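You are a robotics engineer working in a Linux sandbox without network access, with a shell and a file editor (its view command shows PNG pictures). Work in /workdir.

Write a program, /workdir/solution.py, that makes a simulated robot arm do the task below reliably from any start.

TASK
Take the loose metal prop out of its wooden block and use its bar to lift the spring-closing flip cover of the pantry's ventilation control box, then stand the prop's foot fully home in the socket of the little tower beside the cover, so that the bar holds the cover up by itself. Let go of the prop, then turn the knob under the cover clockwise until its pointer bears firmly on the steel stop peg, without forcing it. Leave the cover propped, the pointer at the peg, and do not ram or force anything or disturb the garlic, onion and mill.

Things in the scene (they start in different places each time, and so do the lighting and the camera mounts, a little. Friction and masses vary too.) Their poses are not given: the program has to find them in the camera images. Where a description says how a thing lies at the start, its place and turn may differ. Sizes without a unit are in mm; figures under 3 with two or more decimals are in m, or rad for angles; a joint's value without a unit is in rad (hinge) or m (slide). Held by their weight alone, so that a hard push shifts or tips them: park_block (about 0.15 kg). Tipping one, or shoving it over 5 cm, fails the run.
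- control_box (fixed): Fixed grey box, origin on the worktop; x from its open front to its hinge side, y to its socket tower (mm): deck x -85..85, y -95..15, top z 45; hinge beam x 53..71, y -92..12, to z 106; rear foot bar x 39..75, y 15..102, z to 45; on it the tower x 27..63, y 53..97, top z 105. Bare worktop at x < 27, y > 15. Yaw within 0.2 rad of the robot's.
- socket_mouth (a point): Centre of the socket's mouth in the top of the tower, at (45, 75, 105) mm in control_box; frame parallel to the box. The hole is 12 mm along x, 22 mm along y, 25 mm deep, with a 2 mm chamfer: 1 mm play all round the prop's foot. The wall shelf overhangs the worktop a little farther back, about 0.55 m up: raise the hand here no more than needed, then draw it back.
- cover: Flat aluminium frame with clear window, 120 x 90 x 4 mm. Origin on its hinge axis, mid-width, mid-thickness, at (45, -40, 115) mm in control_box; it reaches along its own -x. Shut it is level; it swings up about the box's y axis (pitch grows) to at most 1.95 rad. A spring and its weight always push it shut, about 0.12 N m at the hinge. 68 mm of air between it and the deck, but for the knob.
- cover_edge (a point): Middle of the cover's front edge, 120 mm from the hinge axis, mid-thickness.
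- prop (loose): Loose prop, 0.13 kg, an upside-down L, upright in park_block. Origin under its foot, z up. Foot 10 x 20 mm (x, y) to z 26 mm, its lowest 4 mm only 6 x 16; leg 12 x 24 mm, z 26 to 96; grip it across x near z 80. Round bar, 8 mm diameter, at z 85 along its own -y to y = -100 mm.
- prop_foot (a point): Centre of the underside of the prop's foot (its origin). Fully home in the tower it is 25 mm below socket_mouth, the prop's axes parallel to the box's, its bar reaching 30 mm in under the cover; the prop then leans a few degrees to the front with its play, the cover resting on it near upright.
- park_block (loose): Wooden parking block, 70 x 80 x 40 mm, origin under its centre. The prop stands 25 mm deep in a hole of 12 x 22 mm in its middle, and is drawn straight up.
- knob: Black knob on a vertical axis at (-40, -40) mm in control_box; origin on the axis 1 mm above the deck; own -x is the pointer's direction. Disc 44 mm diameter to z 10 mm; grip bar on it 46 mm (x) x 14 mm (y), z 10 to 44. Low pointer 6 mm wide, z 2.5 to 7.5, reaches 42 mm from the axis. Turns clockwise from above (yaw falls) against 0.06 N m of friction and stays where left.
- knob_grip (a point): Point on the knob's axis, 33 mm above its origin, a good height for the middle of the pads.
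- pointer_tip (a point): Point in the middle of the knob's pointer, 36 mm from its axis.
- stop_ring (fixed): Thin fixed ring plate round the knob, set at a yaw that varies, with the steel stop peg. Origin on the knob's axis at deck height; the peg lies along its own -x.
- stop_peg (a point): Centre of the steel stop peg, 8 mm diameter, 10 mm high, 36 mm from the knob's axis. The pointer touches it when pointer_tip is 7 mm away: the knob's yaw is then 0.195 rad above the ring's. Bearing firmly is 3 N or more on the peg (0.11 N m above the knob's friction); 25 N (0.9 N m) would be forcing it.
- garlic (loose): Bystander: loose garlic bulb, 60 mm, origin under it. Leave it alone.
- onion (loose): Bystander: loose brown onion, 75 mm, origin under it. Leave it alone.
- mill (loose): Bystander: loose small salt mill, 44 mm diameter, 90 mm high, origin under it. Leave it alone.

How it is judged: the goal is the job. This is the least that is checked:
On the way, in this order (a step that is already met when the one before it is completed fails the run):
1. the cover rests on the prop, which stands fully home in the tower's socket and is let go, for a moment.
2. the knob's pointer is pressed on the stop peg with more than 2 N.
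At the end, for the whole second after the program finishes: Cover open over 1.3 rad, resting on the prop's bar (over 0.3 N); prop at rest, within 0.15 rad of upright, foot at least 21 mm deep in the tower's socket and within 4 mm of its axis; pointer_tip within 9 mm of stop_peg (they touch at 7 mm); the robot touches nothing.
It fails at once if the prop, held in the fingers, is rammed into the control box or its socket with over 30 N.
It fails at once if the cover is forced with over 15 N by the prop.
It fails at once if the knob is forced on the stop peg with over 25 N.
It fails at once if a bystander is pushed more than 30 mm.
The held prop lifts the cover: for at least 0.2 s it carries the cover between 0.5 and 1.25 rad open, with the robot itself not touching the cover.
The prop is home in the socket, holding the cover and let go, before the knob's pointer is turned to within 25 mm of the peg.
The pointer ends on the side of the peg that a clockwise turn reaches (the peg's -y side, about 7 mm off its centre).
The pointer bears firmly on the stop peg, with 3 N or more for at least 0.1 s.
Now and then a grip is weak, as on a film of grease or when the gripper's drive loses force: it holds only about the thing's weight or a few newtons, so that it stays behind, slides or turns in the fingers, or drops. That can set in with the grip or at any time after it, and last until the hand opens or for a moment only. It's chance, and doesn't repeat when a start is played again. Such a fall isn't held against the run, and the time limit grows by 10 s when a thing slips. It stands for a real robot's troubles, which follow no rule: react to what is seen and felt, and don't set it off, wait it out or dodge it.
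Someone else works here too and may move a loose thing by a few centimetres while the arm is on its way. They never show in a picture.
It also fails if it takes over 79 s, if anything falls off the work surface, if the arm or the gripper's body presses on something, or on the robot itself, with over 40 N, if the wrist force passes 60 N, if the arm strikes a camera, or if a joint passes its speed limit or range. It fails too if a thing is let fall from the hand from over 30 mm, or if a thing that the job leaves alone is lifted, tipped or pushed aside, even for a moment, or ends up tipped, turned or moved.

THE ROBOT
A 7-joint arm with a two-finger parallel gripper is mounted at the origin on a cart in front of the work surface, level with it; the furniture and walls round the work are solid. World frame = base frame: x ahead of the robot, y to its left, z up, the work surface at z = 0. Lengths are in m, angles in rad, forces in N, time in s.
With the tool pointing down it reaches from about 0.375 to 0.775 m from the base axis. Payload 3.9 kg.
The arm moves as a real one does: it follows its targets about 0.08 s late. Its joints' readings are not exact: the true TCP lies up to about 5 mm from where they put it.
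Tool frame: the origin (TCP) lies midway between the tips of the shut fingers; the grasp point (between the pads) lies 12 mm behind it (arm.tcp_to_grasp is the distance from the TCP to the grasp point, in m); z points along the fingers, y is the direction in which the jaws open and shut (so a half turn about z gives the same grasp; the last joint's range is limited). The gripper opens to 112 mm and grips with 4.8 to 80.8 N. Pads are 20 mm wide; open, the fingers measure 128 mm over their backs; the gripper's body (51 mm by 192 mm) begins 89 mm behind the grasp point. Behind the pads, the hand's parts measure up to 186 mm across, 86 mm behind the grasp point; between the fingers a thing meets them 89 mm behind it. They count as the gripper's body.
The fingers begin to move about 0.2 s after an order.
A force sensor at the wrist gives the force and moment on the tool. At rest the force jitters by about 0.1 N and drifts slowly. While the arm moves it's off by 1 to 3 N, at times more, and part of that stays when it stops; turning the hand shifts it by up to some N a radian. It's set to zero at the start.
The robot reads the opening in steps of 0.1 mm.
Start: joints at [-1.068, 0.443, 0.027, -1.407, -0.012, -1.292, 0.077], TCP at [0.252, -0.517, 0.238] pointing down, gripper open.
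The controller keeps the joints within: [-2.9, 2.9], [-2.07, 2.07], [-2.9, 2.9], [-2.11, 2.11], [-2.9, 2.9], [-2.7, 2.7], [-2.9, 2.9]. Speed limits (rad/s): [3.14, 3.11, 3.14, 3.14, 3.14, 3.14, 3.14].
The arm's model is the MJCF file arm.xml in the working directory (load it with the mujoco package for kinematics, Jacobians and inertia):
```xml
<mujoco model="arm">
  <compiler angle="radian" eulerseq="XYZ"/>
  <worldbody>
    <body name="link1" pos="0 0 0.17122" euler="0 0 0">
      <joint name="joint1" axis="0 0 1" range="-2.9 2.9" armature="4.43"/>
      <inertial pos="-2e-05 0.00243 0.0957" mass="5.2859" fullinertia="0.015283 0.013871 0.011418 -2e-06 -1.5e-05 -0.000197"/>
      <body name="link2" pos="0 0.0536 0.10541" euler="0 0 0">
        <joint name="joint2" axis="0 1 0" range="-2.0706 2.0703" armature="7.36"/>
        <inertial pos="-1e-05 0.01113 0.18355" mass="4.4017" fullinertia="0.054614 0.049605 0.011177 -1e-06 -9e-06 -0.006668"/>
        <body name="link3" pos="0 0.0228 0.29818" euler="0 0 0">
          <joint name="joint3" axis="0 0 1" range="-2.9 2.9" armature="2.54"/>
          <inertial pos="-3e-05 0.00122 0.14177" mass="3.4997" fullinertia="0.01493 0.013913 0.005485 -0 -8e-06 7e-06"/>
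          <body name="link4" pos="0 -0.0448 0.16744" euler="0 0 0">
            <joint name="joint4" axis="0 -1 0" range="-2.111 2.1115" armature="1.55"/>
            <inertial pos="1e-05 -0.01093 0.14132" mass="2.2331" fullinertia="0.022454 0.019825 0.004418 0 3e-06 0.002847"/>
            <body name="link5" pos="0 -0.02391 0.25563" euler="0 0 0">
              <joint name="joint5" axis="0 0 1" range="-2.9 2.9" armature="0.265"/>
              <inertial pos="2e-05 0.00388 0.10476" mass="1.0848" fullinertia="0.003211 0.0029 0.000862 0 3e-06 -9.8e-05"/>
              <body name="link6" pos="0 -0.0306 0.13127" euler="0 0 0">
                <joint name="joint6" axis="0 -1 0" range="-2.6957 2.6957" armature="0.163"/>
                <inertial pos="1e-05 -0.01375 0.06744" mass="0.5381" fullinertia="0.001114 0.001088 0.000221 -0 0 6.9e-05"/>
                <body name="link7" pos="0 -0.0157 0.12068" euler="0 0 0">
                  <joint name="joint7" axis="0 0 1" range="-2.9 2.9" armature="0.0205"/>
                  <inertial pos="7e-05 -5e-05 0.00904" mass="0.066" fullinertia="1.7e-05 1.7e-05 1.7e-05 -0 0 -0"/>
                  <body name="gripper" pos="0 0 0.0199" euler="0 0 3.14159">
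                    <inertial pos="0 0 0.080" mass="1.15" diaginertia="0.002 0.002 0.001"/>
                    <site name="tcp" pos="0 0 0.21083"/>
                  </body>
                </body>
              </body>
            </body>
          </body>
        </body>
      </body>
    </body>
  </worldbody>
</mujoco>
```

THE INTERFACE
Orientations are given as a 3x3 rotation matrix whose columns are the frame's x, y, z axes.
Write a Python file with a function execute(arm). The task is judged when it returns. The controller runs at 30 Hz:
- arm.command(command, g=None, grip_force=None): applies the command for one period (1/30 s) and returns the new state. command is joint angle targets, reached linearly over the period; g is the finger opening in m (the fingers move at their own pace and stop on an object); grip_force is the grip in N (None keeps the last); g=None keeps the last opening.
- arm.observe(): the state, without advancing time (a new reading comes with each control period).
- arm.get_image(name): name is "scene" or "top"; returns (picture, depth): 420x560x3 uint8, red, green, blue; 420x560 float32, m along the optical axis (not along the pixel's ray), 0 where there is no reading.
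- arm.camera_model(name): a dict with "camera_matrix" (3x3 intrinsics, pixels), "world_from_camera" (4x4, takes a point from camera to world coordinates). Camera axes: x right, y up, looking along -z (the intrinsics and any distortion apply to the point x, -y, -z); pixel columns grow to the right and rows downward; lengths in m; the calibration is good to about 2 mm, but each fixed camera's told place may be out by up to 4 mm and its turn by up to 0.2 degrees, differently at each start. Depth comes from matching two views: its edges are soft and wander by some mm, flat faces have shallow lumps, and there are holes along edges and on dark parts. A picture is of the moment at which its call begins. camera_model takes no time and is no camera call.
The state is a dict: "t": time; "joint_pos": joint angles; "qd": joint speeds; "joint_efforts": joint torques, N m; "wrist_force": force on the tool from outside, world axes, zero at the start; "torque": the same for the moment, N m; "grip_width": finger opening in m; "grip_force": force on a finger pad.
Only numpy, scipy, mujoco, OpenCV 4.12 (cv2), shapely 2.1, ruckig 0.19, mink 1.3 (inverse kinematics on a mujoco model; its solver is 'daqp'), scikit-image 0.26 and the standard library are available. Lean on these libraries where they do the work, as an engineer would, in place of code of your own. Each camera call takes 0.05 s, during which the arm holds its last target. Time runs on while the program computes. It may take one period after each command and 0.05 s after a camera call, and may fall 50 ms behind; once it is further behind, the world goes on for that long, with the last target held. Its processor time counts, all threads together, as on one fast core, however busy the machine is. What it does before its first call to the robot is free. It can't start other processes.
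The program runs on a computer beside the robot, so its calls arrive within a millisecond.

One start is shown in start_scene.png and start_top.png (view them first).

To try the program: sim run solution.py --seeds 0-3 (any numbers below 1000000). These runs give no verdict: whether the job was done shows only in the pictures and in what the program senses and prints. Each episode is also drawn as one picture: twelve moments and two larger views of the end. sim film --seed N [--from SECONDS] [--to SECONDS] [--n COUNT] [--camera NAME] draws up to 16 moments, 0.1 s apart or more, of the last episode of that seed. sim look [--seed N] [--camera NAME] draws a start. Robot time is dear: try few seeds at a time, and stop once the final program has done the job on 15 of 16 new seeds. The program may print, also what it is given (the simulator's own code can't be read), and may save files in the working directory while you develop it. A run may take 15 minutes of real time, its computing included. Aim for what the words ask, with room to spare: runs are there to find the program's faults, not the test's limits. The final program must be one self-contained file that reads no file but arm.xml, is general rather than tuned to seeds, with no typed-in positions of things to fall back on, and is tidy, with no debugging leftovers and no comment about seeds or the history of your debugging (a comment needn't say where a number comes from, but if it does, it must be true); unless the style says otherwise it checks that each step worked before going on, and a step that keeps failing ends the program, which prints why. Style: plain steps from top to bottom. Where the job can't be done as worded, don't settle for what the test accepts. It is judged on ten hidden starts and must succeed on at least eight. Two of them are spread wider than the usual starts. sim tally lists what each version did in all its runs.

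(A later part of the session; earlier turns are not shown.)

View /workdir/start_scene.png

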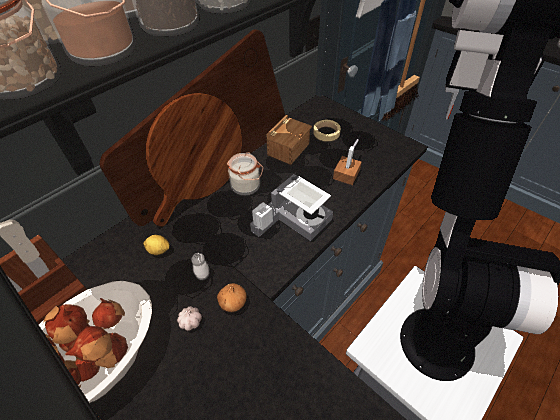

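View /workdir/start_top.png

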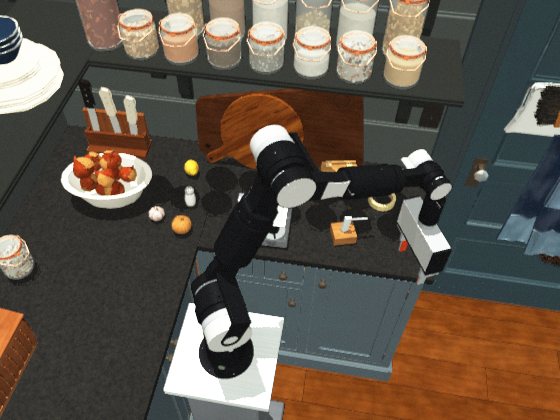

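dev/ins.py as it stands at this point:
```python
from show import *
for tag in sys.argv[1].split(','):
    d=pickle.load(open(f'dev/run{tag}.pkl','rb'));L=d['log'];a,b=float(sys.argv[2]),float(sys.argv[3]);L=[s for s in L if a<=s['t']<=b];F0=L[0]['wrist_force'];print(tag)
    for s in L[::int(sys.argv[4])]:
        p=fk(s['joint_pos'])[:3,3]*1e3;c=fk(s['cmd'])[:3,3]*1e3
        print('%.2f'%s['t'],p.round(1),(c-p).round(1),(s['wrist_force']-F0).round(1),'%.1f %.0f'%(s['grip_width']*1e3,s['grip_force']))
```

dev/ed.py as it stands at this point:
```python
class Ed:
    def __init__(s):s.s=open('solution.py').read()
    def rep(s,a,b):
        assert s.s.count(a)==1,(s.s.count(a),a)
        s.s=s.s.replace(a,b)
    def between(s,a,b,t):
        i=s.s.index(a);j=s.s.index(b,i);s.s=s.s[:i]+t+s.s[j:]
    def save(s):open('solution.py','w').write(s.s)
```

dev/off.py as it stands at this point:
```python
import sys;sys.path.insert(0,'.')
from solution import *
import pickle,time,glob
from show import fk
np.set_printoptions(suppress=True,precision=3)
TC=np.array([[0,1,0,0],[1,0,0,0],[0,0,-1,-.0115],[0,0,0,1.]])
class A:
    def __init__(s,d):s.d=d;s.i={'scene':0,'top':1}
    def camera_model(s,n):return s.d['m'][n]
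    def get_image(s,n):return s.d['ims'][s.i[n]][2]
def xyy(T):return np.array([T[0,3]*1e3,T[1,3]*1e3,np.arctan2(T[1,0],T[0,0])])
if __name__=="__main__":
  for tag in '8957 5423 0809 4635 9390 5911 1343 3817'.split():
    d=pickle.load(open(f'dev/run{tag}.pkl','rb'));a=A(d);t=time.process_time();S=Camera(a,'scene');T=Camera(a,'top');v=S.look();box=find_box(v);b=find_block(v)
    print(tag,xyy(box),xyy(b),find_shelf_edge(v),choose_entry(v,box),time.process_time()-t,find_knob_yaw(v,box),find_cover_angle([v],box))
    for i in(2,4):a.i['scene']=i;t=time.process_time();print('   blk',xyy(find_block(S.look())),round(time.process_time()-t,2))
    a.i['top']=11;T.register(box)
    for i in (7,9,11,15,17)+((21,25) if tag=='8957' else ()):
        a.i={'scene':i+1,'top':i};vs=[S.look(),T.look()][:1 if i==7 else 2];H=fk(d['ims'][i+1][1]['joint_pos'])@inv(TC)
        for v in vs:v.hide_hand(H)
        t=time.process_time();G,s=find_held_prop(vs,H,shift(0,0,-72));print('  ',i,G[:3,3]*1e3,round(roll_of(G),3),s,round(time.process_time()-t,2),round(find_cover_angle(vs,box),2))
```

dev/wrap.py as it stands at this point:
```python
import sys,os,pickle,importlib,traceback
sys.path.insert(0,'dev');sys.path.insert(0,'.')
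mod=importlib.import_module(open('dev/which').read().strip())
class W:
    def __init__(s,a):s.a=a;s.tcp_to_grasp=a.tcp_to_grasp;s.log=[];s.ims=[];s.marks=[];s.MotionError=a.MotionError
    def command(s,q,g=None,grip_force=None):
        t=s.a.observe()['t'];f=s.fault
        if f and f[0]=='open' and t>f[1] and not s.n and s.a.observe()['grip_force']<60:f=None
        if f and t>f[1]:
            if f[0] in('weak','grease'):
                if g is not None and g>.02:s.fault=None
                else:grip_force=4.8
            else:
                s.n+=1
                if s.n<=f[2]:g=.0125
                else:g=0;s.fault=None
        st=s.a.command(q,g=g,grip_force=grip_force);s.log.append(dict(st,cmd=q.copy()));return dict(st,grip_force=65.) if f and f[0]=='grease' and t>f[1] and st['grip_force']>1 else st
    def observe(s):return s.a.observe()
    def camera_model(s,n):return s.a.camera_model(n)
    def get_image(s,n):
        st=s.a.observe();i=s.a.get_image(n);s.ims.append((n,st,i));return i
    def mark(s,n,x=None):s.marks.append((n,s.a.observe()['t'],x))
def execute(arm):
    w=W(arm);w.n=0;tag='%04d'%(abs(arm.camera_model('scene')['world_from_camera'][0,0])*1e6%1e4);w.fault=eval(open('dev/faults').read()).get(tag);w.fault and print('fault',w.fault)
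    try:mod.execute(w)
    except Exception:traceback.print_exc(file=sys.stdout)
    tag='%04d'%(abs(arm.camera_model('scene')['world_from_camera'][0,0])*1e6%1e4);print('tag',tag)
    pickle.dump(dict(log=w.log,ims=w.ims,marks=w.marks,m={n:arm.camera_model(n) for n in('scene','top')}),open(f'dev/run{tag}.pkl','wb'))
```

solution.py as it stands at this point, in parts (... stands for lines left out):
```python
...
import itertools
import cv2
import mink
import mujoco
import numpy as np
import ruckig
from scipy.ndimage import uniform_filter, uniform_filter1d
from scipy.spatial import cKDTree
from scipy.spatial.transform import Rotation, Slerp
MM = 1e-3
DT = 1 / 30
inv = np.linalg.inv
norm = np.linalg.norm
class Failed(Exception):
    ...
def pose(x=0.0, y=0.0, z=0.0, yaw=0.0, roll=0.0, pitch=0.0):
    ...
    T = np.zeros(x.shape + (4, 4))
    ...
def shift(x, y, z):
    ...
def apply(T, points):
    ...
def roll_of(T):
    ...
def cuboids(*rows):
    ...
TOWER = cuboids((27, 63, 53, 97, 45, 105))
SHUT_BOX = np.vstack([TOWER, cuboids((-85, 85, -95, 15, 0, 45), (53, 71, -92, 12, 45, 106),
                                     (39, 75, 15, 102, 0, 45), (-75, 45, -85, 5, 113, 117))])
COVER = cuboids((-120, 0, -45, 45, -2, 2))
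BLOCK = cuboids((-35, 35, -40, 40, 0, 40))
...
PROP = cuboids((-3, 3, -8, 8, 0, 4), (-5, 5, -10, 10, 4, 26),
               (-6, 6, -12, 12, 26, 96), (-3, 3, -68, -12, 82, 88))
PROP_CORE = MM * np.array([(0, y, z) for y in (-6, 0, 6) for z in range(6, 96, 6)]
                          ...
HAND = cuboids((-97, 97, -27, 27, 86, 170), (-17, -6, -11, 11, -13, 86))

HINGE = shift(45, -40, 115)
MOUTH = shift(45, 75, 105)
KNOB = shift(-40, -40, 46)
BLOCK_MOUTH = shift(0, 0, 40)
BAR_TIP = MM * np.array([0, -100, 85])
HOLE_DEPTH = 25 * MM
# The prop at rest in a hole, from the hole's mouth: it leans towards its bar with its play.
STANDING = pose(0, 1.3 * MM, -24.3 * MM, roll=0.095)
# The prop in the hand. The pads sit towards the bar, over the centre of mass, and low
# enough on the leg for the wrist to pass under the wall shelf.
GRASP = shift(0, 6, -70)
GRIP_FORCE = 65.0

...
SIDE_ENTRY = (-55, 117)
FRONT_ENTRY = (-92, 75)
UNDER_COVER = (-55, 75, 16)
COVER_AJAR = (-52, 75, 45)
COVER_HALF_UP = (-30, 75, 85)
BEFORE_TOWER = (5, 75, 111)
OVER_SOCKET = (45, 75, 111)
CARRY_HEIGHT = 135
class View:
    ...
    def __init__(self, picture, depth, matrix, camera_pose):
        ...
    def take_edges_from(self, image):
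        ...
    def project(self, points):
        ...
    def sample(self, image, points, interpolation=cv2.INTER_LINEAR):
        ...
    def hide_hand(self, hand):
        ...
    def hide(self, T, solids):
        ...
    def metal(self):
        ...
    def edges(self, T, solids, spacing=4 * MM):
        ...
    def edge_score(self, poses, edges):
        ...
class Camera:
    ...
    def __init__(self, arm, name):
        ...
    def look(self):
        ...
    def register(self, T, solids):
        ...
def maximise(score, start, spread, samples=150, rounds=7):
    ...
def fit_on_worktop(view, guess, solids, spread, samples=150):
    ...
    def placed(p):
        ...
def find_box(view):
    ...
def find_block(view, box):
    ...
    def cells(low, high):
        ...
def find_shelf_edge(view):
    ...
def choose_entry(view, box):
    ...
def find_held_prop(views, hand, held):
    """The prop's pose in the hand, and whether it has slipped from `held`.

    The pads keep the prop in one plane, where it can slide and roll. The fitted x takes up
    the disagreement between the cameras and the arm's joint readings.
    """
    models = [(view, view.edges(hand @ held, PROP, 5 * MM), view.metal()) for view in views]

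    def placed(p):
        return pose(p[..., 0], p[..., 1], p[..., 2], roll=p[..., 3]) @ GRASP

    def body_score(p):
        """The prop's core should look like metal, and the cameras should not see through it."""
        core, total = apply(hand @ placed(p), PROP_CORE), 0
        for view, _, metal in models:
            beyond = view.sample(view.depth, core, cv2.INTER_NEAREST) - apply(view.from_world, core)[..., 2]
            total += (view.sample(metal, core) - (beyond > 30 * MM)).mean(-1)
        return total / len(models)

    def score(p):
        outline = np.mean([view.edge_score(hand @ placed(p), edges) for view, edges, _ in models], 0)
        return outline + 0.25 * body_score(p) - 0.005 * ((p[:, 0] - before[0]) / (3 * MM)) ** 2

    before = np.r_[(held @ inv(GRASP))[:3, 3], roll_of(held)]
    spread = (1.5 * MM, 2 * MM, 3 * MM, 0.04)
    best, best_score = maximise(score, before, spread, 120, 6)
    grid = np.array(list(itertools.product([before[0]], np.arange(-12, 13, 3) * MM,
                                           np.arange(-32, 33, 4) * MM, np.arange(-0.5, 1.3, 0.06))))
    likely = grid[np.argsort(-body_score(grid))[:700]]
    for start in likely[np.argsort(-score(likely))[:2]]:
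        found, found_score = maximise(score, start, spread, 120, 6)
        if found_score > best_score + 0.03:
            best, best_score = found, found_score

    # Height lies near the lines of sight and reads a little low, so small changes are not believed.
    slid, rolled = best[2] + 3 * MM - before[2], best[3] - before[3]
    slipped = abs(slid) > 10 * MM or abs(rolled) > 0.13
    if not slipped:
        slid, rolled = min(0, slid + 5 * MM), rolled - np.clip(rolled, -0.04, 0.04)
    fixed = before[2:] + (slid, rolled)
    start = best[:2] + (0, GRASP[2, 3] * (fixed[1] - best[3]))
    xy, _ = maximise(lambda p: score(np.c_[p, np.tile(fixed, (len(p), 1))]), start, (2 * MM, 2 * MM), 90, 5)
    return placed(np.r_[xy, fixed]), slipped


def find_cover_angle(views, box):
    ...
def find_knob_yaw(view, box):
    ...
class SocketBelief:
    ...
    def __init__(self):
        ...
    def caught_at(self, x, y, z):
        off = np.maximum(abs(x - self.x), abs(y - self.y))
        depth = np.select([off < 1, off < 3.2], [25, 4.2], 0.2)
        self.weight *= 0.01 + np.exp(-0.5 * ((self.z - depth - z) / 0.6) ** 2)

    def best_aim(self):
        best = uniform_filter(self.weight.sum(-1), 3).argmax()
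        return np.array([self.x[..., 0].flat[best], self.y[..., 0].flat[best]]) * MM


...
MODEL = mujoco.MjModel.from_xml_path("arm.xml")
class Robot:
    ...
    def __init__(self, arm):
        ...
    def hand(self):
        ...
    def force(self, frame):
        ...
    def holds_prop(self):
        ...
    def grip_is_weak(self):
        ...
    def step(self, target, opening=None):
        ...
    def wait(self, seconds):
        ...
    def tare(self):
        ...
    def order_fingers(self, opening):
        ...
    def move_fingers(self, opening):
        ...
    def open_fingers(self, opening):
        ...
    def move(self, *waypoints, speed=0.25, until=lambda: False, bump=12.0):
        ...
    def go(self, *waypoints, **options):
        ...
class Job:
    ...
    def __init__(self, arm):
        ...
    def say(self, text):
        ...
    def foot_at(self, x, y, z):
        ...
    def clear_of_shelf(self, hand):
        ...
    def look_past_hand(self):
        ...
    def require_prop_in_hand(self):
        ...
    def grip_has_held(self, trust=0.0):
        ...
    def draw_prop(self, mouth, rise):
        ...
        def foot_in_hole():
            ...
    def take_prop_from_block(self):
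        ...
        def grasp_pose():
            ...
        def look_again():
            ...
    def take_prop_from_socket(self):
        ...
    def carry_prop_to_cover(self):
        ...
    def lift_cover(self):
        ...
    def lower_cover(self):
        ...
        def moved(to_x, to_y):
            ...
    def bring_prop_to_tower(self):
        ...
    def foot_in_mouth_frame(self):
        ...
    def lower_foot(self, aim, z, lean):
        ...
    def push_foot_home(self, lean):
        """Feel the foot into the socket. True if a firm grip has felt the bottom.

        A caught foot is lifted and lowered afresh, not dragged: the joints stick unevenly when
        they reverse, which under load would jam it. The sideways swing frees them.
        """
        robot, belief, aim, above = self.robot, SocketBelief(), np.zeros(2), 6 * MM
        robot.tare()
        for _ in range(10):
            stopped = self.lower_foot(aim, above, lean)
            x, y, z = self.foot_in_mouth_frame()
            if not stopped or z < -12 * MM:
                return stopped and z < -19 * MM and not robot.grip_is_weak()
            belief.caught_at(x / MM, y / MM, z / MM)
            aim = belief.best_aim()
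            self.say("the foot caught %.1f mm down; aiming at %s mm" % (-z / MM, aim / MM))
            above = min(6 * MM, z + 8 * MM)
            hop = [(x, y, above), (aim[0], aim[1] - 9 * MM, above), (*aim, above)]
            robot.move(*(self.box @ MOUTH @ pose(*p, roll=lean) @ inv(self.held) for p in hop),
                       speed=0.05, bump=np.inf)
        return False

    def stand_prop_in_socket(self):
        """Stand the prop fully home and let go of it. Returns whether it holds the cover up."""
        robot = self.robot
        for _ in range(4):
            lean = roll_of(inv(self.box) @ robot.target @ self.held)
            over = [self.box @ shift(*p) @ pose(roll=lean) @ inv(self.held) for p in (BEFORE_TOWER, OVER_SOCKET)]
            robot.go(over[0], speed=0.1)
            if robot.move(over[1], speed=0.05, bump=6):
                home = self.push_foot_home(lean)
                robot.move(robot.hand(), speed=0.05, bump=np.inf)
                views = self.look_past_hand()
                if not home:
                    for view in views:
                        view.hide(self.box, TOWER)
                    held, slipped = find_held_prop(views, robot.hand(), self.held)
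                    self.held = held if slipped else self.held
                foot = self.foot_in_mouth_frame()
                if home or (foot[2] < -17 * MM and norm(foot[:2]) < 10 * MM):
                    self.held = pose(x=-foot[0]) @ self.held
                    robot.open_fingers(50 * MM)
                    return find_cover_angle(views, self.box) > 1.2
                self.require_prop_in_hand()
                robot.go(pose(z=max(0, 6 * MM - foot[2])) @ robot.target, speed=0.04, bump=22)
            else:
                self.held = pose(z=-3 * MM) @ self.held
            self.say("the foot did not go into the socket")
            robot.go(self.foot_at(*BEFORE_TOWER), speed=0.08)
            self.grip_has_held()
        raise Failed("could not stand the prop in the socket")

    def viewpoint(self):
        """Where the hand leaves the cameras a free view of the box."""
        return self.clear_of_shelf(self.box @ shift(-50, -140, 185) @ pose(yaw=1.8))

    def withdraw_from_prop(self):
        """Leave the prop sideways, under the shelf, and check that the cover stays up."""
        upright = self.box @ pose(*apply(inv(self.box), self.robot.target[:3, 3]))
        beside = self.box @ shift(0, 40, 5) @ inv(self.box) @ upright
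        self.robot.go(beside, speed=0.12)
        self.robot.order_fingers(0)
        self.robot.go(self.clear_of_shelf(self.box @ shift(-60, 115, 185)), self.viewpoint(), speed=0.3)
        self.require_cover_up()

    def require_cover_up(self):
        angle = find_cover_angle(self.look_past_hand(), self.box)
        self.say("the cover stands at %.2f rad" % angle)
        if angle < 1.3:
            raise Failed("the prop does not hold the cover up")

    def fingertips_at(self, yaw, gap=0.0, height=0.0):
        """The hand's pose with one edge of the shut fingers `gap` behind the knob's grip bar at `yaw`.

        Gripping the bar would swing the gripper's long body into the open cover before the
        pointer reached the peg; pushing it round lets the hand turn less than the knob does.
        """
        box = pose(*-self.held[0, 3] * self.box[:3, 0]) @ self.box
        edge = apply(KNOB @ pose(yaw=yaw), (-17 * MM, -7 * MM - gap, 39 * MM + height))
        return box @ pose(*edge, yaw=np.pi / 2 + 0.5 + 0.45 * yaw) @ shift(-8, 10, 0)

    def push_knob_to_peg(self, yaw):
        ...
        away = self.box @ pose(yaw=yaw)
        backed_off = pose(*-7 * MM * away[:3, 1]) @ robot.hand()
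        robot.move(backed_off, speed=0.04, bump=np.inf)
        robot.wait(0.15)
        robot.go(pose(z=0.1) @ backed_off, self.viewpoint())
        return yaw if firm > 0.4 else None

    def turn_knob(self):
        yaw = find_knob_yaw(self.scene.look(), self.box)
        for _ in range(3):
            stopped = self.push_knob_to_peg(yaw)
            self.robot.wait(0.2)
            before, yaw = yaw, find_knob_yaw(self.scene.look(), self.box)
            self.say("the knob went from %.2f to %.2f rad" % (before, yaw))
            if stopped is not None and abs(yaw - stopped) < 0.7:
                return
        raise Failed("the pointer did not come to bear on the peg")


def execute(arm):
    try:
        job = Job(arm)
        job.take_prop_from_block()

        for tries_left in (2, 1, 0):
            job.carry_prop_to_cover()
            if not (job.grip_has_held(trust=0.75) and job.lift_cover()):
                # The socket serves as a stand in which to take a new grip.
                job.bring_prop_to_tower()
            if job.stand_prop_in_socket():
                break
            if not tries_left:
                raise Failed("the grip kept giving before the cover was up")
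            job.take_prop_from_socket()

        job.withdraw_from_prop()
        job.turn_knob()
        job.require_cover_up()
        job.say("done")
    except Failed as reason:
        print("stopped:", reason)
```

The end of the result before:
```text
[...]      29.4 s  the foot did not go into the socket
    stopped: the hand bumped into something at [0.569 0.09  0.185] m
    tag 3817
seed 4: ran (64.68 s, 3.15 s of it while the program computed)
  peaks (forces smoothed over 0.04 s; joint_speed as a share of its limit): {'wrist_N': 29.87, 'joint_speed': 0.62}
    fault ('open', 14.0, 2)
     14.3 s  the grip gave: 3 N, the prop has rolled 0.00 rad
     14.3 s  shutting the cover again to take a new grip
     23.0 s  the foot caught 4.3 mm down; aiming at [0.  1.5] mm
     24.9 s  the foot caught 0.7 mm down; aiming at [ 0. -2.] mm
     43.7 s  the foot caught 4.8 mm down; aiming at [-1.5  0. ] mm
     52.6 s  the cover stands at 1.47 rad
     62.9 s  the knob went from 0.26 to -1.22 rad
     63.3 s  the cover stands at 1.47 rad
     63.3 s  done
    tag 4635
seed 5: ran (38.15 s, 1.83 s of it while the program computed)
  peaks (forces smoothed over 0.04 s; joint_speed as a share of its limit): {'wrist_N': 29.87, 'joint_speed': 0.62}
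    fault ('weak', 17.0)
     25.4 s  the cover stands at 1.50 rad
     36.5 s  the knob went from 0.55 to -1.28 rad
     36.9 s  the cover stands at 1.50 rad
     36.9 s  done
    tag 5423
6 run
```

```bash
cd /workdir; python dev/ins.py 3817 14.4 21 3;python dev/ins.py 3817 27 31 4; sed -i 's/^    slipped = abs(slid)/    print("raw",best*[1e3,1e3,1e3,1]) #DBG\n&/' solution.py; python dev/hp.py 3817,4635,6735,3520; sed -i '/#DBG/d' solution.py; sed -i 's/\[\[0,1,0,0\],\[1,0,0,0\]/[[0,-1,0,0],[-1,0,0,0]/' dev/off.py
```

```text
3817
14.46 [561.3  95.1 172.3] [-0.1  0.  -0. ] [0. 0. 0.] 11.6 65
14.56 [561.3  95.1 172.3] [-0.1  0.  -0. ] [ 0.1  0.1 -0.2] 11.6 65
14.66 [561.3  95.1 172.3] [-0.1  0.  -0. ] [-0.   0.1  0.1] 11.6 65
14.76 [561.3  95.1 172.3] [ 0.1  0.  -0. ] [-0. -0. -0.] 11.6 65
14.86 [561.4  95.1 172.3] [ 1.9  0.  -0. ] [-0.2 -0.4  0.1] 11.6 65
14.96 [563.6  95.6 172.6] [ 3.8 -0.4 -0.4] [-0.8  0.4  0.4] 11.6 65
15.06 [568.5  95.8 172.7] [ 3.9 -0.5 -0.4] [-0.8 -0.7  0.7] 11.6 65
15.16 [573.7  95.7 172.3] [ 3.6 -0.3 -0. ] [-0.1 -0.2  1.3] 11.6 65
15.26 [576.3  95.3 171.6] [6.  0.2 0.6] [-7.9  0.3  2.2] 11.6 65
15.36 [576.7  94.8 170.6] [-2.7  0.5  1.7] [-6.4  0.2  4.1] 11.6 65
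15.46 [573.8  94.1 169.1] [-3.3  1.1  3.2] [ 0.7 -0.   1.1] 11.6 65
15.56 [570.4  93.4 170.1] [-2.3  1.9  3. ] [ 0.3 -0.2 -0. ] 11.6 65
15.66 [567.7  92.7 171.4] [-3.6  2.5  2.9] [ 0.9 -0.2  0.3] 11.6 65
15.76 [563.6  92.8 173.6] [-2.1  2.4  1.6] [ 0.2 -0.4 -0.1] 11.6 65
15.86 [561.5  93.7 175.4] [-0.4  1.5 -0.1] [-0.2 -0.5  0.1] 11.6 65
15.96 [561.4  94.4 175.6] [-0.2  0.8 -0.4] [ 0.1 -0.6  0.2] 11.6 65
16.06 [561.4  94.8 175.6] [-0.2  0.4 -0.3] [-0.  -0.7  0.3] 11.6 65
16.50 [561.2  95.2 175.5] [-0.  -0.  -0.2] [ 0.  -0.7  0.5] 11.6 65
16.60 [561.2  95.2 175.5] [-0.  -0.  -0.2] [-0.1 -0.6  0.3] 11.6 65
16.70 [561.2  95.2 175.5] [-0.  -0.  -0.2] [ 0.  -0.6  0.6] 11.6 65
16.80 [561.2  95.2 175.5] [ 0.6 -0.  -0.2] [ 0.1 -0.6  0.3] 11.6 65
16.90 [561.2  95.2 175.5] [ 3.2  0.  -0.2] [-0.  -0.7  0.2] 11.6 65
17.00 [565.   96.2 177.1] [ 4.  -0.8 -1.8] [-0.2 -0.5  0.7] 11.6 65
17.10 [570.5  97.5 177.5] [ 3.6 -2.1 -2.3] [-0.  -0.1  1.1] 11.6 65
17.20 [575.3  98.6 176.5] [ 3.8 -3.1 -1.2] [-0.1  0.6  0.7] 11.6 65
17.30 [580.2  98.4 175.6] [ 3.8 -2.8 -0.3] [-0.2 -0.1  0.5] 11.6 65
17.40 [585.3  97.6 175.3] [ 3.7 -2.  -0. ] [-0.5  0.   0.4] 11.6 65
17.50 [590.4  96.9 175.2] [ 3.6 -1.2  0.1] [-0.4 -0.   0.5] 11.6 65
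17.60 [595.5  96.6 175.2] [ 3.  -0.8  0.1] [-0.2  0.3  0.9] 11.6 65
17.70 [599.4  96.4 175. ] [ 1.4 -0.5  0.3] [0.5 0.3 1.2] 11.6 65
17.80 [601.1  96.2 174.8] [ 0.1 -0.4  0.4] [0.1 0.2 1.1] 11.6 65
17.90 [601.1  96.2 174.9] [ 0.1 -0.4  0.4] [-0.2 -0.1  0.9] 11.6 65
18.00 [601.1  96.2 174.9] [ 0.1 -0.4  0.4] [0.  0.1 0.9] 11.6 65
18.10 [601.1  96.2 174.9] [ 0.1 -0.4  0.4] [-0.4  0.4  0.9] 11.6 65
18.20 [601.2  95.9 174.9] [-0.  -0.  -0.4] [-0.   0.   1.1] 11.6 65
18.30 [601.2  95.8 174.9] [-0.  -0.  -1.2] [0.1 0.2 0.9] 11.6 65
18.40 [601.2  95.8 174.9] [-0.1  0.  -2. ] [-0. -0.  1.] 11.6 65
18.50 [602.   95.9 174.9] [-0.8 -0.  -2.8] [ 0.2 -0.5  1.4] 11.6 65
18.60 [602.2  95.9 173.6] [-1.  -0.1 -2.2] [ 0.2 -0.   1.3] 11.6 65
18.70 [602.1  95.8 173. ] [-1.  -0.  -1.9] [-1.  -0.2 11.1] 11.6 65
18.80 [602.1  95.8 173. ] [-0.9 -0.  -1.9] [-1.  -0.2 11.1] 11.6 65
18.90 [602.1  95.8 173. ] [-0.9 -0.  -1.8] [-0.9 -0.3 11.2] 11.6 65
19.00 [602.1  95.8 173. ] [-0.6 -0.  -0.7] [-0.8 -0.3 11.1] 11.6 65
19.10 [602.1  95.8 173. ] [-0.4 -1.5  1.1] [-1.   0.7 11.1] 11.6 65
19.20 [602.4  94.4 173. ] [-1.  -3.4  2.3] [-0.4  2.8 10.7] 11.6 65
19.30 [602.8  91.6 173. ] [-1.9 -1.8  2.3] [-0.3  2.3 12.1] 11.6 65
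19.40 [603.   90.9 173. ] [-2.2  1.6  2.3] [-0.4  2.3 12.6] 11.6 65
19.50 [602.9  90.9 173. ] [-2.3  4.2  2.3] [-0.2  1.2 12.5] 11.6 65
19.60 [602.8  91.4 173. ] [-2.2  4.4  2.3] [ 0.5 -0.7 11.1] 11.6 65
19.70 [602.8  91.4 173. ] [-2.1  4.4  2.3] [ 0.8 -0.6 10.9] 11.6 65
19.80 [602.8  91.4 173. ] [-2.1  4.4  2.3] [ 0.6 -0.7 10.8] 11.6 65
19.90 [602.8  91.4 173. ] [-2.1  4.4  2.3] [ 0.5 -0.6 10.9] 11.6 65
20.00 [602.8  91.4 173. ] [-1.6  3.3  2.3] [ 0.6 -0.5 11. ] 11.6 65
20.10 [602.8  91.4 173. ] [-1.4  0.5  2.3] [ 0.8 -0.7 10.7] 11.6 65
20.20 [602.9  90.9 173. ] [-2.8 -1.6  2.3] [ 0.1  3.  11.2] 11.6 65
20.30 [602.4  89.9 173. ] [-3.9  0.4  2.3] [ 2.1  2.3 13.7] 11.6 65
20.40 [601.2  89.6 173. ] [-3.   4.1  2.3] [ 2.   1.2 12.5] 11.6 65
20.50 [601.1  90.  173. ] [-2.9  5.6  2.3] [ 1.6 -1.8 11.7] 11.6 65
20.60 [601.   90.5 173. ] [-2.8  5.2  2.3] [ 0.7 -2.7 11.2] 11.6 65
20.70 [601.   90.5 173. ] [-2.8  5.1  2.3] [ 0.7 -2.6 11.3] 11.6 65
20.80 [601.   90.5 173. ] [-2.8  5.1  2.3] [ 0.7 -2.5 11.4] 11.6 65
20.90 [601.   90.5 173. ] [-2.5  4.5  2.3] [ 0.8 -2.7 11.1] 11.6 65
21.00 [601.   90.5 173. ] [-1.6  2.2  2.3] [ 0.8 -2.5 11.3] 11.6 65
3817
27.00 [601.   89.8 173. ] [-2.8  5.8  2.3] [0. 0. 0.] 11.6 65
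27.13 [600.9  90.2 173. ] [-2.8  5.5  2.3] [ 0.2 -2.6 -0.1] 11.6 65
27.27 [600.9  90.2 173. ] [-2.8  5.2  2.3] [ 0.4 -2.5  0.1] 11.6 65
27.40 [600.9  90.2 173. ] [-2.7  4.9  2.3] [ 0.4 -2.4 -0.2] 11.6 65
27.53 [600.9  90.2 173. ] [-1.5  2.2  2.3] [ 0.3 -2.5 -0. ] 11.6 65
27.67 [601.1  89.4 173. ] [-1.9 -0.1  2.3] [-0.7  2.7  0.7] 11.6 65
27.80 [601.1  89.1 173. ] [-2.9  3.3  2.3] [-1.   4.5  0.7] 11.6 65
27.93 [601.   89.8 173. ] [-2.8  5.7  2.3] [ 0.2 -0.1 -0.1] 11.6 65
28.07 [600.9  90.2 173. ] [-2.7  5.5  2.3] [ 0.3 -2.9 -0.1] 11.6 65
28.20 [600.9  90.2 173. ] [-1.9  3.8  1.6] [ 0.2 -1.8 -0.4] 11.6 65
28.33 [601.  90. 173.] [-0.5  1.   0.3] [-0.3 -0.3 -1.3] 11.6 65
28.47 [601.   89.9 173. ] [-0.1  0.3 -0. ] [-0.6  0.6 -2.1] 11.6 65
28.60 [601.   89.9 173. ] [-0.1  0.3 -0. ] [-0.5  0.7 -2. ] 11.6 65
29.05 [601.   89.9 173. ] [-0.1  0.3 -0. ] [-0.6  0.8 -2.2] 11.6 65
29.18 [601.   89.9 173. ] [-0.1  0.3  1.1] [-0.5  0.8 -2. ] 11.6 65
29.32 [601.   89.9 173. ] [-0.1  0.3  2.2] [-0.6  0.8 -2. ] 11.6 65
29.45 [601.   89.9 173. ] [-0.3  0.4  2.3] [-0.5  0.7 -2.1] 11.6 65
29.58 [601.   89.9 173. ] [-4.4  0.9  2.3] [ 0.7  0.9 -1. ] 11.6 65
29.72 [596.7  89.  172.9] [-9.6  2.9  2.3] [3.1 2.6 1.4] 11.6 65
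29.85 [586.1  87.9 173.1] [-9.6  5.4  2.2] [ 2.3  1.  -0.6] 11.6 65
29.98 [575.   88.4 172.9] [-8.4  6.1  2.4] [ 1.   0.5 -6.5] 11.6 65
30.12 [566.6  89.2 171.7] [10.   4.1  3.6] [ -3.7   1.2 -15.9] 11.6 65
raw [-3.261 16.035  0.552 -0.521]
3817 6.2 [ -2.741 -14.83  -60.161] -0.521 True 0.29
raw [-3.16  -8.731 -8.144 -0.104]
3817 10.1 [ -0.178  -9.584 -70.384] -0.064 False 0.3
raw [-3.771 -6.632 -6.938 -0.16 ]
3817 12.2 [ -2.47  -11.875 -74.001] -0.16 True 0.29
raw [  2.214 -10.391 -23.597  -0.207]
3817 14.1 [  3.992 -20.15  -90.334] -0.207 True 0.29
raw [ -1.689  -8.877 -33.951  -0.241]
3817 16.1 [   0.077  -20.758 -100.356] -0.241 True 0.34
raw [-1.205  4.78  -7.33   1.421]
3817 28.7 [-2.52  74.405 -8.845] 1.421 True 0.29
raw [-1.215 19.357 -4.663 -0.551]
4635 6.3 [ -2.019 -10.608 -64.433] -0.551 True 0.28
raw [-0.229 -9.138 -5.474 -0.062]
4635 10.1 [  0.873  -6.595 -70.115] -0.022 False 0.29
raw [-0.038 -5.666 -3.436 -0.126]
4635 12.0 [ -0.017  -7.73  -70.257] -0.086 False 0.33
raw [ -0.937  -7.492 -26.434  -0.099]
4635 14.0 [  1.432  -9.197 -93.684] -0.099 True 0.29
raw [-0.821 -6.948 -4.471 -0.171]
4635 16.8 [  2.658 -14.373 -71.47 ] -0.171 True 0.29
raw [ 0.373 -8.61  -2.924 -0.176]
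4635 18.5 [  1.989 -15.43  -69.896] -0.176 True 0.29
raw [  0.342 -15.953 -35.404   1.368]
4635 29.9 [  2.48   52.639 -40.61 ] 1.368 True 0.29
raw [ -0.01  -11.463 -37.743  -0.015]
4635 33.3 [   0.07    -6.565 -104.826] -0.015 True 0.28
raw [ -0.399 -13.321  -4.454   0.059]
4635 36.2 [  1.617  -5.757 -69.872] 0.019 False 0.28
raw [ -1.76  -12.376  -4.753   0.026]
4635 38.1 [ -0.01   -6.738 -70.   ] 0.0 False 0.29
raw [ -2.158  -5.47  -32.959  -0.142]
4635 40.0 [   0.193   -9.121 -100.103] -0.142 True 0.29
raw [ -0.52   -2.277 -36.259   0.239]
4635 48.4 [  1.215  19.18  -99.845] 0.239 True 0.27
raw [-0.041 -2.43  -4.652 -0.108]
6735 6.2 [  0.54   -5.49  -70.246] -0.068 False 0.28
raw [ -2.07  -14.386  -5.802   0.01 ]
6735 10.8 [ -0.647  -8.621 -70.   ] 0.0 False 0.28
raw [-1.533 -8.589 -1.12  -0.094]
6735 12.8 [ -0.536  -7.831 -70.222] -0.054 False 0.29
raw [  0.075  -6.218 -28.321  -0.19 ]
6735 14.7 [  1.216 -13.514 -95.193] -0.19 True 0.33
raw [  0.913   6.781 -43.309  -0.182]
6735 27.6 [   1.55    -0.372 -110.238] -0.182 True 0.32
raw [-2.113 17.974 -0.382 -0.532]
3520 6.0 [ -1.855 -15.61  -60.749] -0.532 True 0.3
raw [-1.58  -7.119 -5.829 -0.095]
3520 10.7 [ -0.399  -6.429 -70.225] -0.055 False 0.31
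raw [ -3.031 -11.953  -0.997  -0.005]
3520 12.7 [ -2.727  -6.45  -70.   ] 0.0 False 0.35
raw [ -0.649  -9.869 -27.956  -0.036]
3520 14.6 [  0.485  -6.612 -95.126] -0.036 True 0.3
raw [  0.949 -11.034 -37.005   1.44 ]
3520 27.5 [  0.951  59.284 -37.17 ] 1.44 True 0.3
```

```bash
cd /workdir; sed -i 's/^    slipped = abs(slid)/    print("raw",best*[1e3,1e3,1e3,1],round(best_score,2),end="  ") #DBG\n&/' solution.py; python dev/hp.py 3817,4635,6735,3520,1343,5423; sed -i '/#DBG/d' solution.py
```

```text
raw [3.902 0.09  0.369 0.009] 0.29  3817 6.2 [  3.806   5.954 -70.   ] 0.0 False 0.3
raw [  2.279  -0.554 -10.19    0.058] 0.4  3817 10.1 [ -1.148  10.283 -72.071] 0.018 False 0.31
raw [  3.126   0.858 -12.305   0.04 ] 0.37  3817 12.2 [  0.107   8.506 -74.305] 0.0 False 0.32
raw [ 2.223 -0.66  -5.205  0.075] 0.27  3817 14.1 [ -2.537  11.416 -69.744] 0.035 False 0.3
raw [ 0.803  0.054 -9.377  0.056] 0.29  3817 16.1 [ -2.148   9.793 -71.275] 0.016 False 0.29
raw [ 4.33  -2.149 -9.64   0.013] 0.33  3817 28.7 [ -2.039   8.669 -71.64 ] 0.0 False 0.29
raw [ 1.24  -2.406 -3.132  0.048] 0.27  4635 6.3 [  0.537   7.01  -69.952] 0.008 False 0.3
raw [ 1.76  -0.619 -5.334  0.009] 0.4  4635 10.1 [  1.188   5.793 -70.   ] 0.0 False 0.3
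raw [ 0.791  0.719 -5.407 -0.006] 0.4  4635 12.0 [ -2.022   7.571 -70.   ] 0.0 False 0.3
raw [ 0.792 -0.844 -4.782 -0.003] 0.27  4635 14.0 [  0.74    5.643 -70.   ] 0.0 False 0.25
raw [-1.022 -1.05  -5.584  0.12 ] 0.4  4635 16.8 [ -5.276  12.74  -69.292] 0.08 False 0.25
raw [-0.286  2.347 -6.209  0.074] 0.39  4635 18.5 [ -1.47   13.006 -69.757] 0.034 False 0.27
raw [ 3.298 -0.072 -7.667  0.091] 0.33  4635 29.9 [ -3.122  11.227 -69.601] 0.051 False 0.27
raw [ 1.665  1.443 -7.221 -0.024] 0.35  4635 33.3 [ -2.692   7.941 -70.   ] 0.0 False 0.26
raw [ 0.45   2.239 -5.735 -0.053] 0.42  4635 36.2 [ -2.245   6.703 -70.071] -0.013 False 0.26
raw [ 1.419  0.667 -5.925 -0.033] 0.41  4635 38.1 [ -2.213   7.568 -70.   ] 0.0 False 0.26
raw [ 0.174 -0.443 -5.385 -0.065] 0.29  4635 40.0 [ -2.464   3.256 -70.126] -0.025 False 0.26
raw [ 2.828  0.526 -7.371 -0.013] 0.31  4635 48.4 [ -2.872   9.883 -70.   ] 0.0 False 0.28
raw [ 2.49   2.044 -4.762 -0.087] 0.5  6735 6.2 [  1.978   4.86  -70.203] -0.047 False 0.29
raw [ 2.965  1.726 -4.003  0.007] 0.38  6735 10.8 [  0.917   8.869 -70.   ] 0.0 False 0.28
raw [ 2.48   2.161 -4.028 -0.008] 0.37  6735 12.8 [ -0.13    8.824 -70.   ] 0.0 False 0.29
raw [ 2.551  0.973 -5.289  0.005] 0.25  6735 14.7 [ -1.314   4.632 -70.   ] 0.0 False 0.31
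raw [ 1.531  0.135 -1.865  0.046] 0.24  6735 27.6 [ -0.376   8.141 -69.965] 0.006 False 0.29
raw [ 3.526  3.308  0.162 -0.056] 0.32  3520 6.0 [  3.713   6.67  -70.089] -0.016 False 0.28
raw [ 3.161  0.073 -4.032  0.002] 0.39  3520 10.7 [  0.991   6.392 -70.   ] 0.0 False 0.32
raw [ 3.245  0.632 -4.051 -0.009] 0.35  3520 12.7 [  1.377   7.075 -70.   ] 0.0 False 0.32
raw [ 2.536 -0.01  -3.277 -0.006] 0.28  3520 14.6 [  0.158   7.008 -70.   ] 0.0 False 0.3
raw [ 2.181  0.839 -3.788 -0.016] 0.3  3520 27.5 [ -0.492   8.02  -70.   ] 0.0 False 0.31
raw [ 4.327  1.495  2.893 -0.047] 0.42  1343 6.3 [  5.101   4.73  -70.039] -0.007 False 0.3
raw [ 2.902  0.939 -5.491  0.016] 0.35  1343 10.4 [  2.773   7.44  -70.   ] 0.0 False 0.31
raw [ 2.475  4.38  -6.345  0.204] 0.33  1343 12.3 [  1.911  25.431 -70.673] 0.204 True 0.32
raw [ 3.722  2.643 -9.208  0.218] 0.35  1343 13.8 [  2.633  25.239 -73.261] 0.218 True 0.32
raw [ 2.197  2.628 -4.293  0.228] 0.34  1343 15.4 [  1.665  23.504 -68.123] 0.228 True 0.32
raw [ 1.856 -1.215 -6.689  0.127] 0.31  1343 22.6 [ -2.783  13.947 -69.219] 0.087 False 0.34
raw [ 3.578  0.268 -3.792 -0.004] 0.3  1343 28.3 [  4.914   5.024 -70.   ] 0.0 False 0.32
raw [ 4.321 -1.249 -4.423 -0.013] 0.34  1343 31.1 [  2.024   6.444 -70.   ] 0.0 False 0.31
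raw [ 2.994  1.187 -2.643 -0.034] 0.33  1343 33.0 [  2.338   5.859 -70.   ] 0.0 False 0.3
raw [0.961 2.042 1.576 0.027] 0.26  1343 34.9 [  1.652   8.495 -70.   ] 0.0 False 0.3
raw [ 3.309 -3.448 -5.987 -0.079] 0.27  1343 41.1 [  3.827  -1.078 -70.179] -0.039 False 0.28
raw [ 3.511 -2.836 -1.319  0.02 ] 0.3  5423 6.1 [  1.988   4.253 -70.   ] 0.0 False 0.29
raw [ 2.345 -2.866 -2.083  0.002] 0.35  5423 10.8 [  0.98    2.799 -70.   ] 0.0 False 0.31
raw [ 2.769 -2.401 -2.4   -0.005] 0.34  5423 12.8 [  1.7     3.754 -70.   ] 0.0 False 0.31
raw [ 2.353 -2.139 -1.543  0.002] 0.28  5423 14.7 [  1.173   4.37  -70.   ] 0.0 False 0.31
raw [ 0.419 -3.809 -0.625  0.115] 0.3  5423 21.0 [ -0.782   8.305 -69.352] 0.075 False 0.31
```

```bash
cd /workdir; cat > dev/mc.py <<'E'
from off import *
def run(floor,w,pr,win,sig,n=120,bias=0):
    rng=np.random.default_rng(1);H=[]
    for _ in range(n):
        b=SocketBelief();b.weight=(1+(b.x**2+b.y**2)/pr)**-3*(1+b.z**2/16)**-3
        h=rng.normal(0,1,3)*[sig,sig*.8,1.2]+[bias,0,bias];aim=np.zeros(2)
        for k in range(14):
            p=aim+rng.normal(0,.2,2);off=abs(p-h[:2]).max()
            if off<1.05:break
            z=h[2]-(4.2 if off<3.1 else .2)+rng.normal(0,.15)
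            o=np.maximum(abs(p[0]-b.x),abs(p[1]-b.y));d=np.select([o<1,o<3.2],[25,4.2],.2)
            b.weight*=floor+np.exp(-.5*((b.z-d-z)/.6)**2);m=b.weight.sum(-1)
            i=(uniform_filter(m,win)+w*uniform_filter(m,13)).argmax();aim=np.array([b.x[...,0].flat[i],b.y[...,0].flat[i]])
        H.append(k)
    H=np.array(H);return H.mean().round(2),(H>=7).mean().round(2),(H>=10).mean().round(2)
for c in [(.01,0,10,3),(.002,0,10,3),(.002,0,10,5),(.002,1,10,5),(.002,2,10,3),(.002,0,20,5),(.002,2,20,5)]:print(c,run(*c,1.3),run(*c,1.3,60,4))
E
python dev/mc.py
```

```text
(0.01, 0, 10, 3) (np.float64(1.68), np.float64(0.03), np.float64(0.0)) (np.float64(4.53), np.float64(0.17), np.float64(0.03))
(0.002, 0, 10, 3) (np.float64(1.53), np.float64(0.01), np.float64(0.0)) (np.float64(4.18), np.float64(0.15), np.float64(0.02))
(0.002, 0, 10, 5) (np.float64(2.08), np.float64(0.03), np.float64(0.01)) (np.float64(4.2), np.float64(0.12), np.float64(0.02))
(0.002, 1, 10, 5) (np.float64(1.98), np.float64(0.05), np.float64(0.02)) (np.float64(4.7), np.float64(0.22), np.float64(0.03))
(0.002, 2, 10, 3) (np.float64(1.37), np.float64(0.02), np.float64(0.0)) (np.float64(3.6), np.float64(0.02), np.float64(0.0))
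(0.002, 0, 20, 5) (np.float64(1.49), np.float64(0.02), np.float64(0.0)) (np.float64(3.75), np.float64(0.12), np.float64(0.03))
(0.002, 2, 20, 5) (np.float64(1.7), np.float64(0.04), np.float64(0.0)) (np.float64(3.8), np.float64(0.12), np.float64(0.03))
```

```bash
cd /workdir; python - <<'E'
import sys;sys.path.insert(0,'dev')
from ed import Ed
e=Ed()
e.rep("self.weight *= 0.01 +","self.weight *= 0.002 +")
e.rep('''        best = uniform_filter(self.weight.sum(-1), 3).argmax()
''','''        """Where the foot is likeliest to go in, or failing that its tip."""
        chance = self.weight.sum(-1)
        best = (uniform_filter(chance, 3) + 2 * uniform_filter(chance, 13)).argmax()
''')
e.rep("above = min(6 * MM, z + 8 * MM)","above = z + 8 * MM")
e.rep("min(0, slid + 5 * MM)","min(0, slid + 3.5 * MM)")
e.rep("slipped = abs(slid) > 10 * MM","slipped = abs(slid) > 8 * MM")
e.between("    def stand_prop_in_socket","    def viewpoint",'''    def foot_is_seen_home(self):
        """Judge by eye whether the foot is down in the socket, as a weak grip cannot feel it."""
        views = self.look_past_hand()
        self.require_prop_in_hand()
        for view in views:
            view.hide(self.box, TOWER)
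        held, slipped = find_held_prop(views, self.robot.hand(), self.held)
        if slipped:
            self.held = held
        foot = self.foot_in_mouth_frame()
        return foot[2] < -17 * MM and norm(foot[:2]) < 10 * MM

    def stand_prop_in_socket(self):
        """Stand the prop fully home in the tower's socket and let go of it."""
        robot = self.robot
        for _ in range(3):
            lean = roll_of(inv(self.box) @ robot.target @ self.held)
            before, over = (self.box @ shift(*p) @ pose(roll=lean) @ inv(self.held)
                            for p in (BEFORE_TOWER, OVER_SOCKET))
            robot.go(before, speed=0.1)
            if robot.move(over, speed=0.05, bump=6):
                felt_home = self.push_foot_home(lean)
                robot.move(robot.hand(), speed=0.05, bump=np.inf)
                if felt_home or self.foot_is_seen_home():
                    self.held = pose(x=-self.foot_in_mouth_frame()[0]) @ self.held
                    robot.open_fingers(50 * MM)
                    return
                self.say("the foot did not go into the socket")
                z = self.foot_in_mouth_frame()[2]
                robot.move(pose(z=max(6 * MM, 6 * MM - z)) @ robot.target, speed=0.04, bump=np.inf)
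                self.held = pose(z=-max(0, z)) @ self.held
            else:
                self.say("the foot hangs lower than thought and met the tower's side")
                self.held = shift(0, 0, -4) @ self.held
            robot.go(self.foot_at(*BEFORE_TOWER), speed=0.08)
            self.grip_has_held()
        raise Failed("could not stand the prop in the socket")

    def cover_is_up(self):
        angle = find_cover_angle(self.look_past_hand(), self.box)
        self.say("the cover stands at %.2f rad" % angle)
        return angle > 1.3

''')
e.between("        self.require_cover_up()\n\n    def require_cover_up","    def fingertips_at","\n")
e.rep('under the shelf, and check that the cover stays up."""','since the shelf leaves no room to rise."""')
e.rep('''        upright = self.box @ pose(*apply(inv(self.box), self.robot.target[:3, 3]))
        beside = self.box @ shift(0, 40, 5) @ inv(self.box) @ upright
        self.robot.go(beside, speed=0.12)
''','''        place = apply(inv(self.box), self.robot.target[:3, 3])
        self.robot.go(self.box @ pose(*place) @ shift(0, 45, 5), speed=0.12)
''')
e.rep('''    def turn_knob(self):
''','''    def turn_knob(self):
        """Push the knob until the peg stops it, and see that the pointer is where the push ended."""
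''')
e.between("        for tries_left in","    except Failed",'''        for tries_left in (2, 1, 0):
            job.carry_prop_to_cover()
            lifted = job.grip_has_held(trust=0.75) and job.lift_cover()
            if not lifted:
                # The socket then serves as a stand in which to take a new grip.
                job.bring_prop_to_tower()
            job.stand_prop_in_socket()
            if lifted and job.cover_is_up():
                break
            if not tries_left:
                raise Failed("the grip kept giving before the cover was up")
            job.take_prop_from_socket()

        job.withdraw_from_prop()
        if not job.cover_is_up():
            raise Failed("the prop does not hold the cover up")

        job.turn_knob()
        if not job.cover_is_up():
            raise Failed("the cover came down while the knob was turned")
        job.say("done")
''')
e.rep("HOLE_DEPTH = 25 * MM\n","")
e.save()
E
cat > dev/fin.py <<'E'
from off import *
for tag in sys.argv[1:]:
    d=pickle.load(open(f'dev/run{tag}.pkl','rb'));a=A(d);S=Camera(a,'scene');T=Camera(a,'top');a.i['scene']=2;box=find_box(S.look());ims=d['ims']
    k=[i for i in range(5,len(ims)-1) if ims[i][0]=='top' and ims[i-1][0]=='top'];a.i['top']=k[0];T.register(box,SHUT_BOX)
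    a.i={'scene':len(ims)-2,'top':len(ims)-1};vs=[S.look(),T.look()];P=box@MOUTH@shift(0,0,-12)
    sol=PROP[2:];E=[v.edges(P@shift(0,0,-13),sol,2*MM) for v in vs]
    mk=lambda p:P@pose(z=p[:,3],yaw=p[:,0],roll=p[:,1],pitch=p[:,2])@shift(0,0,-13)
    x,s=maximise(lambda p:sum(v.edge_score(mk(p),e) for v,e in zip(vs,E))-.01*(p[:,3]/.002)**2,[0,0,-.05,0],[.05,.05,.05,.001],300,8)
    L=[s for s in d['log'] if s['grip_width']<.002 and fk(s['joint_pos'])[2,3]<.078];F=np.array([s['wrist_force'] for s in L]);g=np.array([s['grip_force'] for s in L]);M=np.array([s['torque'] for s in L])
    F=F-F[12];h=norm(F[:,:2],axis=1);i=h.argmax()
    print(tag,'prop yaw,roll,pitch',x[:3],'| turning force',np.median(h[50:i-65]).round(1),'peak',F[i].round(1),h[i].round(1))
E
python dev/fin.py 6735 3520 1343 4635 5423
echo "{'3817':('open',9.5,2),'0809':('open',9.5,3)}" > dev/faults; sim run dev/wrap.py --seeds 2,3 | grep -v 'printed\|drawn'
```

```text
6735 prop yaw,roll,pitch [-0.109  0.014 -0.047] | turning force 4.4 peak [-19.6 -10.1   6.4] 22.0
3520 prop yaw,roll,pitch [-0.112  0.007 -0.025] | turning force 3.6 peak [-21.9  -8.4  22.5] 23.4
1343 prop yaw,roll,pitch [-0.116  0.032 -0.041] | turning force 5.3 peak [ -7.7 -25.1  -6.1] 26.3
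4635 prop yaw,roll,pitch [-0.089  0.01  -0.06 ] | turning force 4.2 peak [-21.1  -7.7  21.5] 22.5
5423 prop yaw,roll,pitch [-0.129  0.016 -0.006] | turning force 3.3 peak [-20.3  -7.8  19.8] 21.8
seed 2: ran (53.86 s, 2.39 s of it while the program computed)
  peaks (forces smoothed over 0.04 s; joint_speed as a share of its limit): {'wrist_N': 27.57, 'joint_speed': 0.64}
    fault ('open', 9.5, 3)
     10.5 s  the grip gave: 65 N, the prop has rolled 0.16 rad
     16.1 s  the foot caught 5.7 mm down; aiming at [-1.5  0. ] mm
     37.8 s  the cover stands at 1.47 rad
     41.1 s  the cover stands at 1.50 rad
     52.1 s  the knob went from 0.48 to -1.27 rad
     52.5 s  the cover stands at 1.50 rad
     52.5 s  done
    tag 0809
seed 3: ran (16.72 s, 1.43 s of it while the program computed)
  peaks (forces smoothed over 0.04 s; joint_speed as a share of its limit): {'wrist_N': 16.05, 'joint_speed': 0.34}
    fault ('open', 9.5, 2)
     15.3 s  the foot hangs lower than thought and met the tower's side
    stopped: the hand bumped into something at [0.571 0.095 0.183] m
    tag 3817
2 run
```

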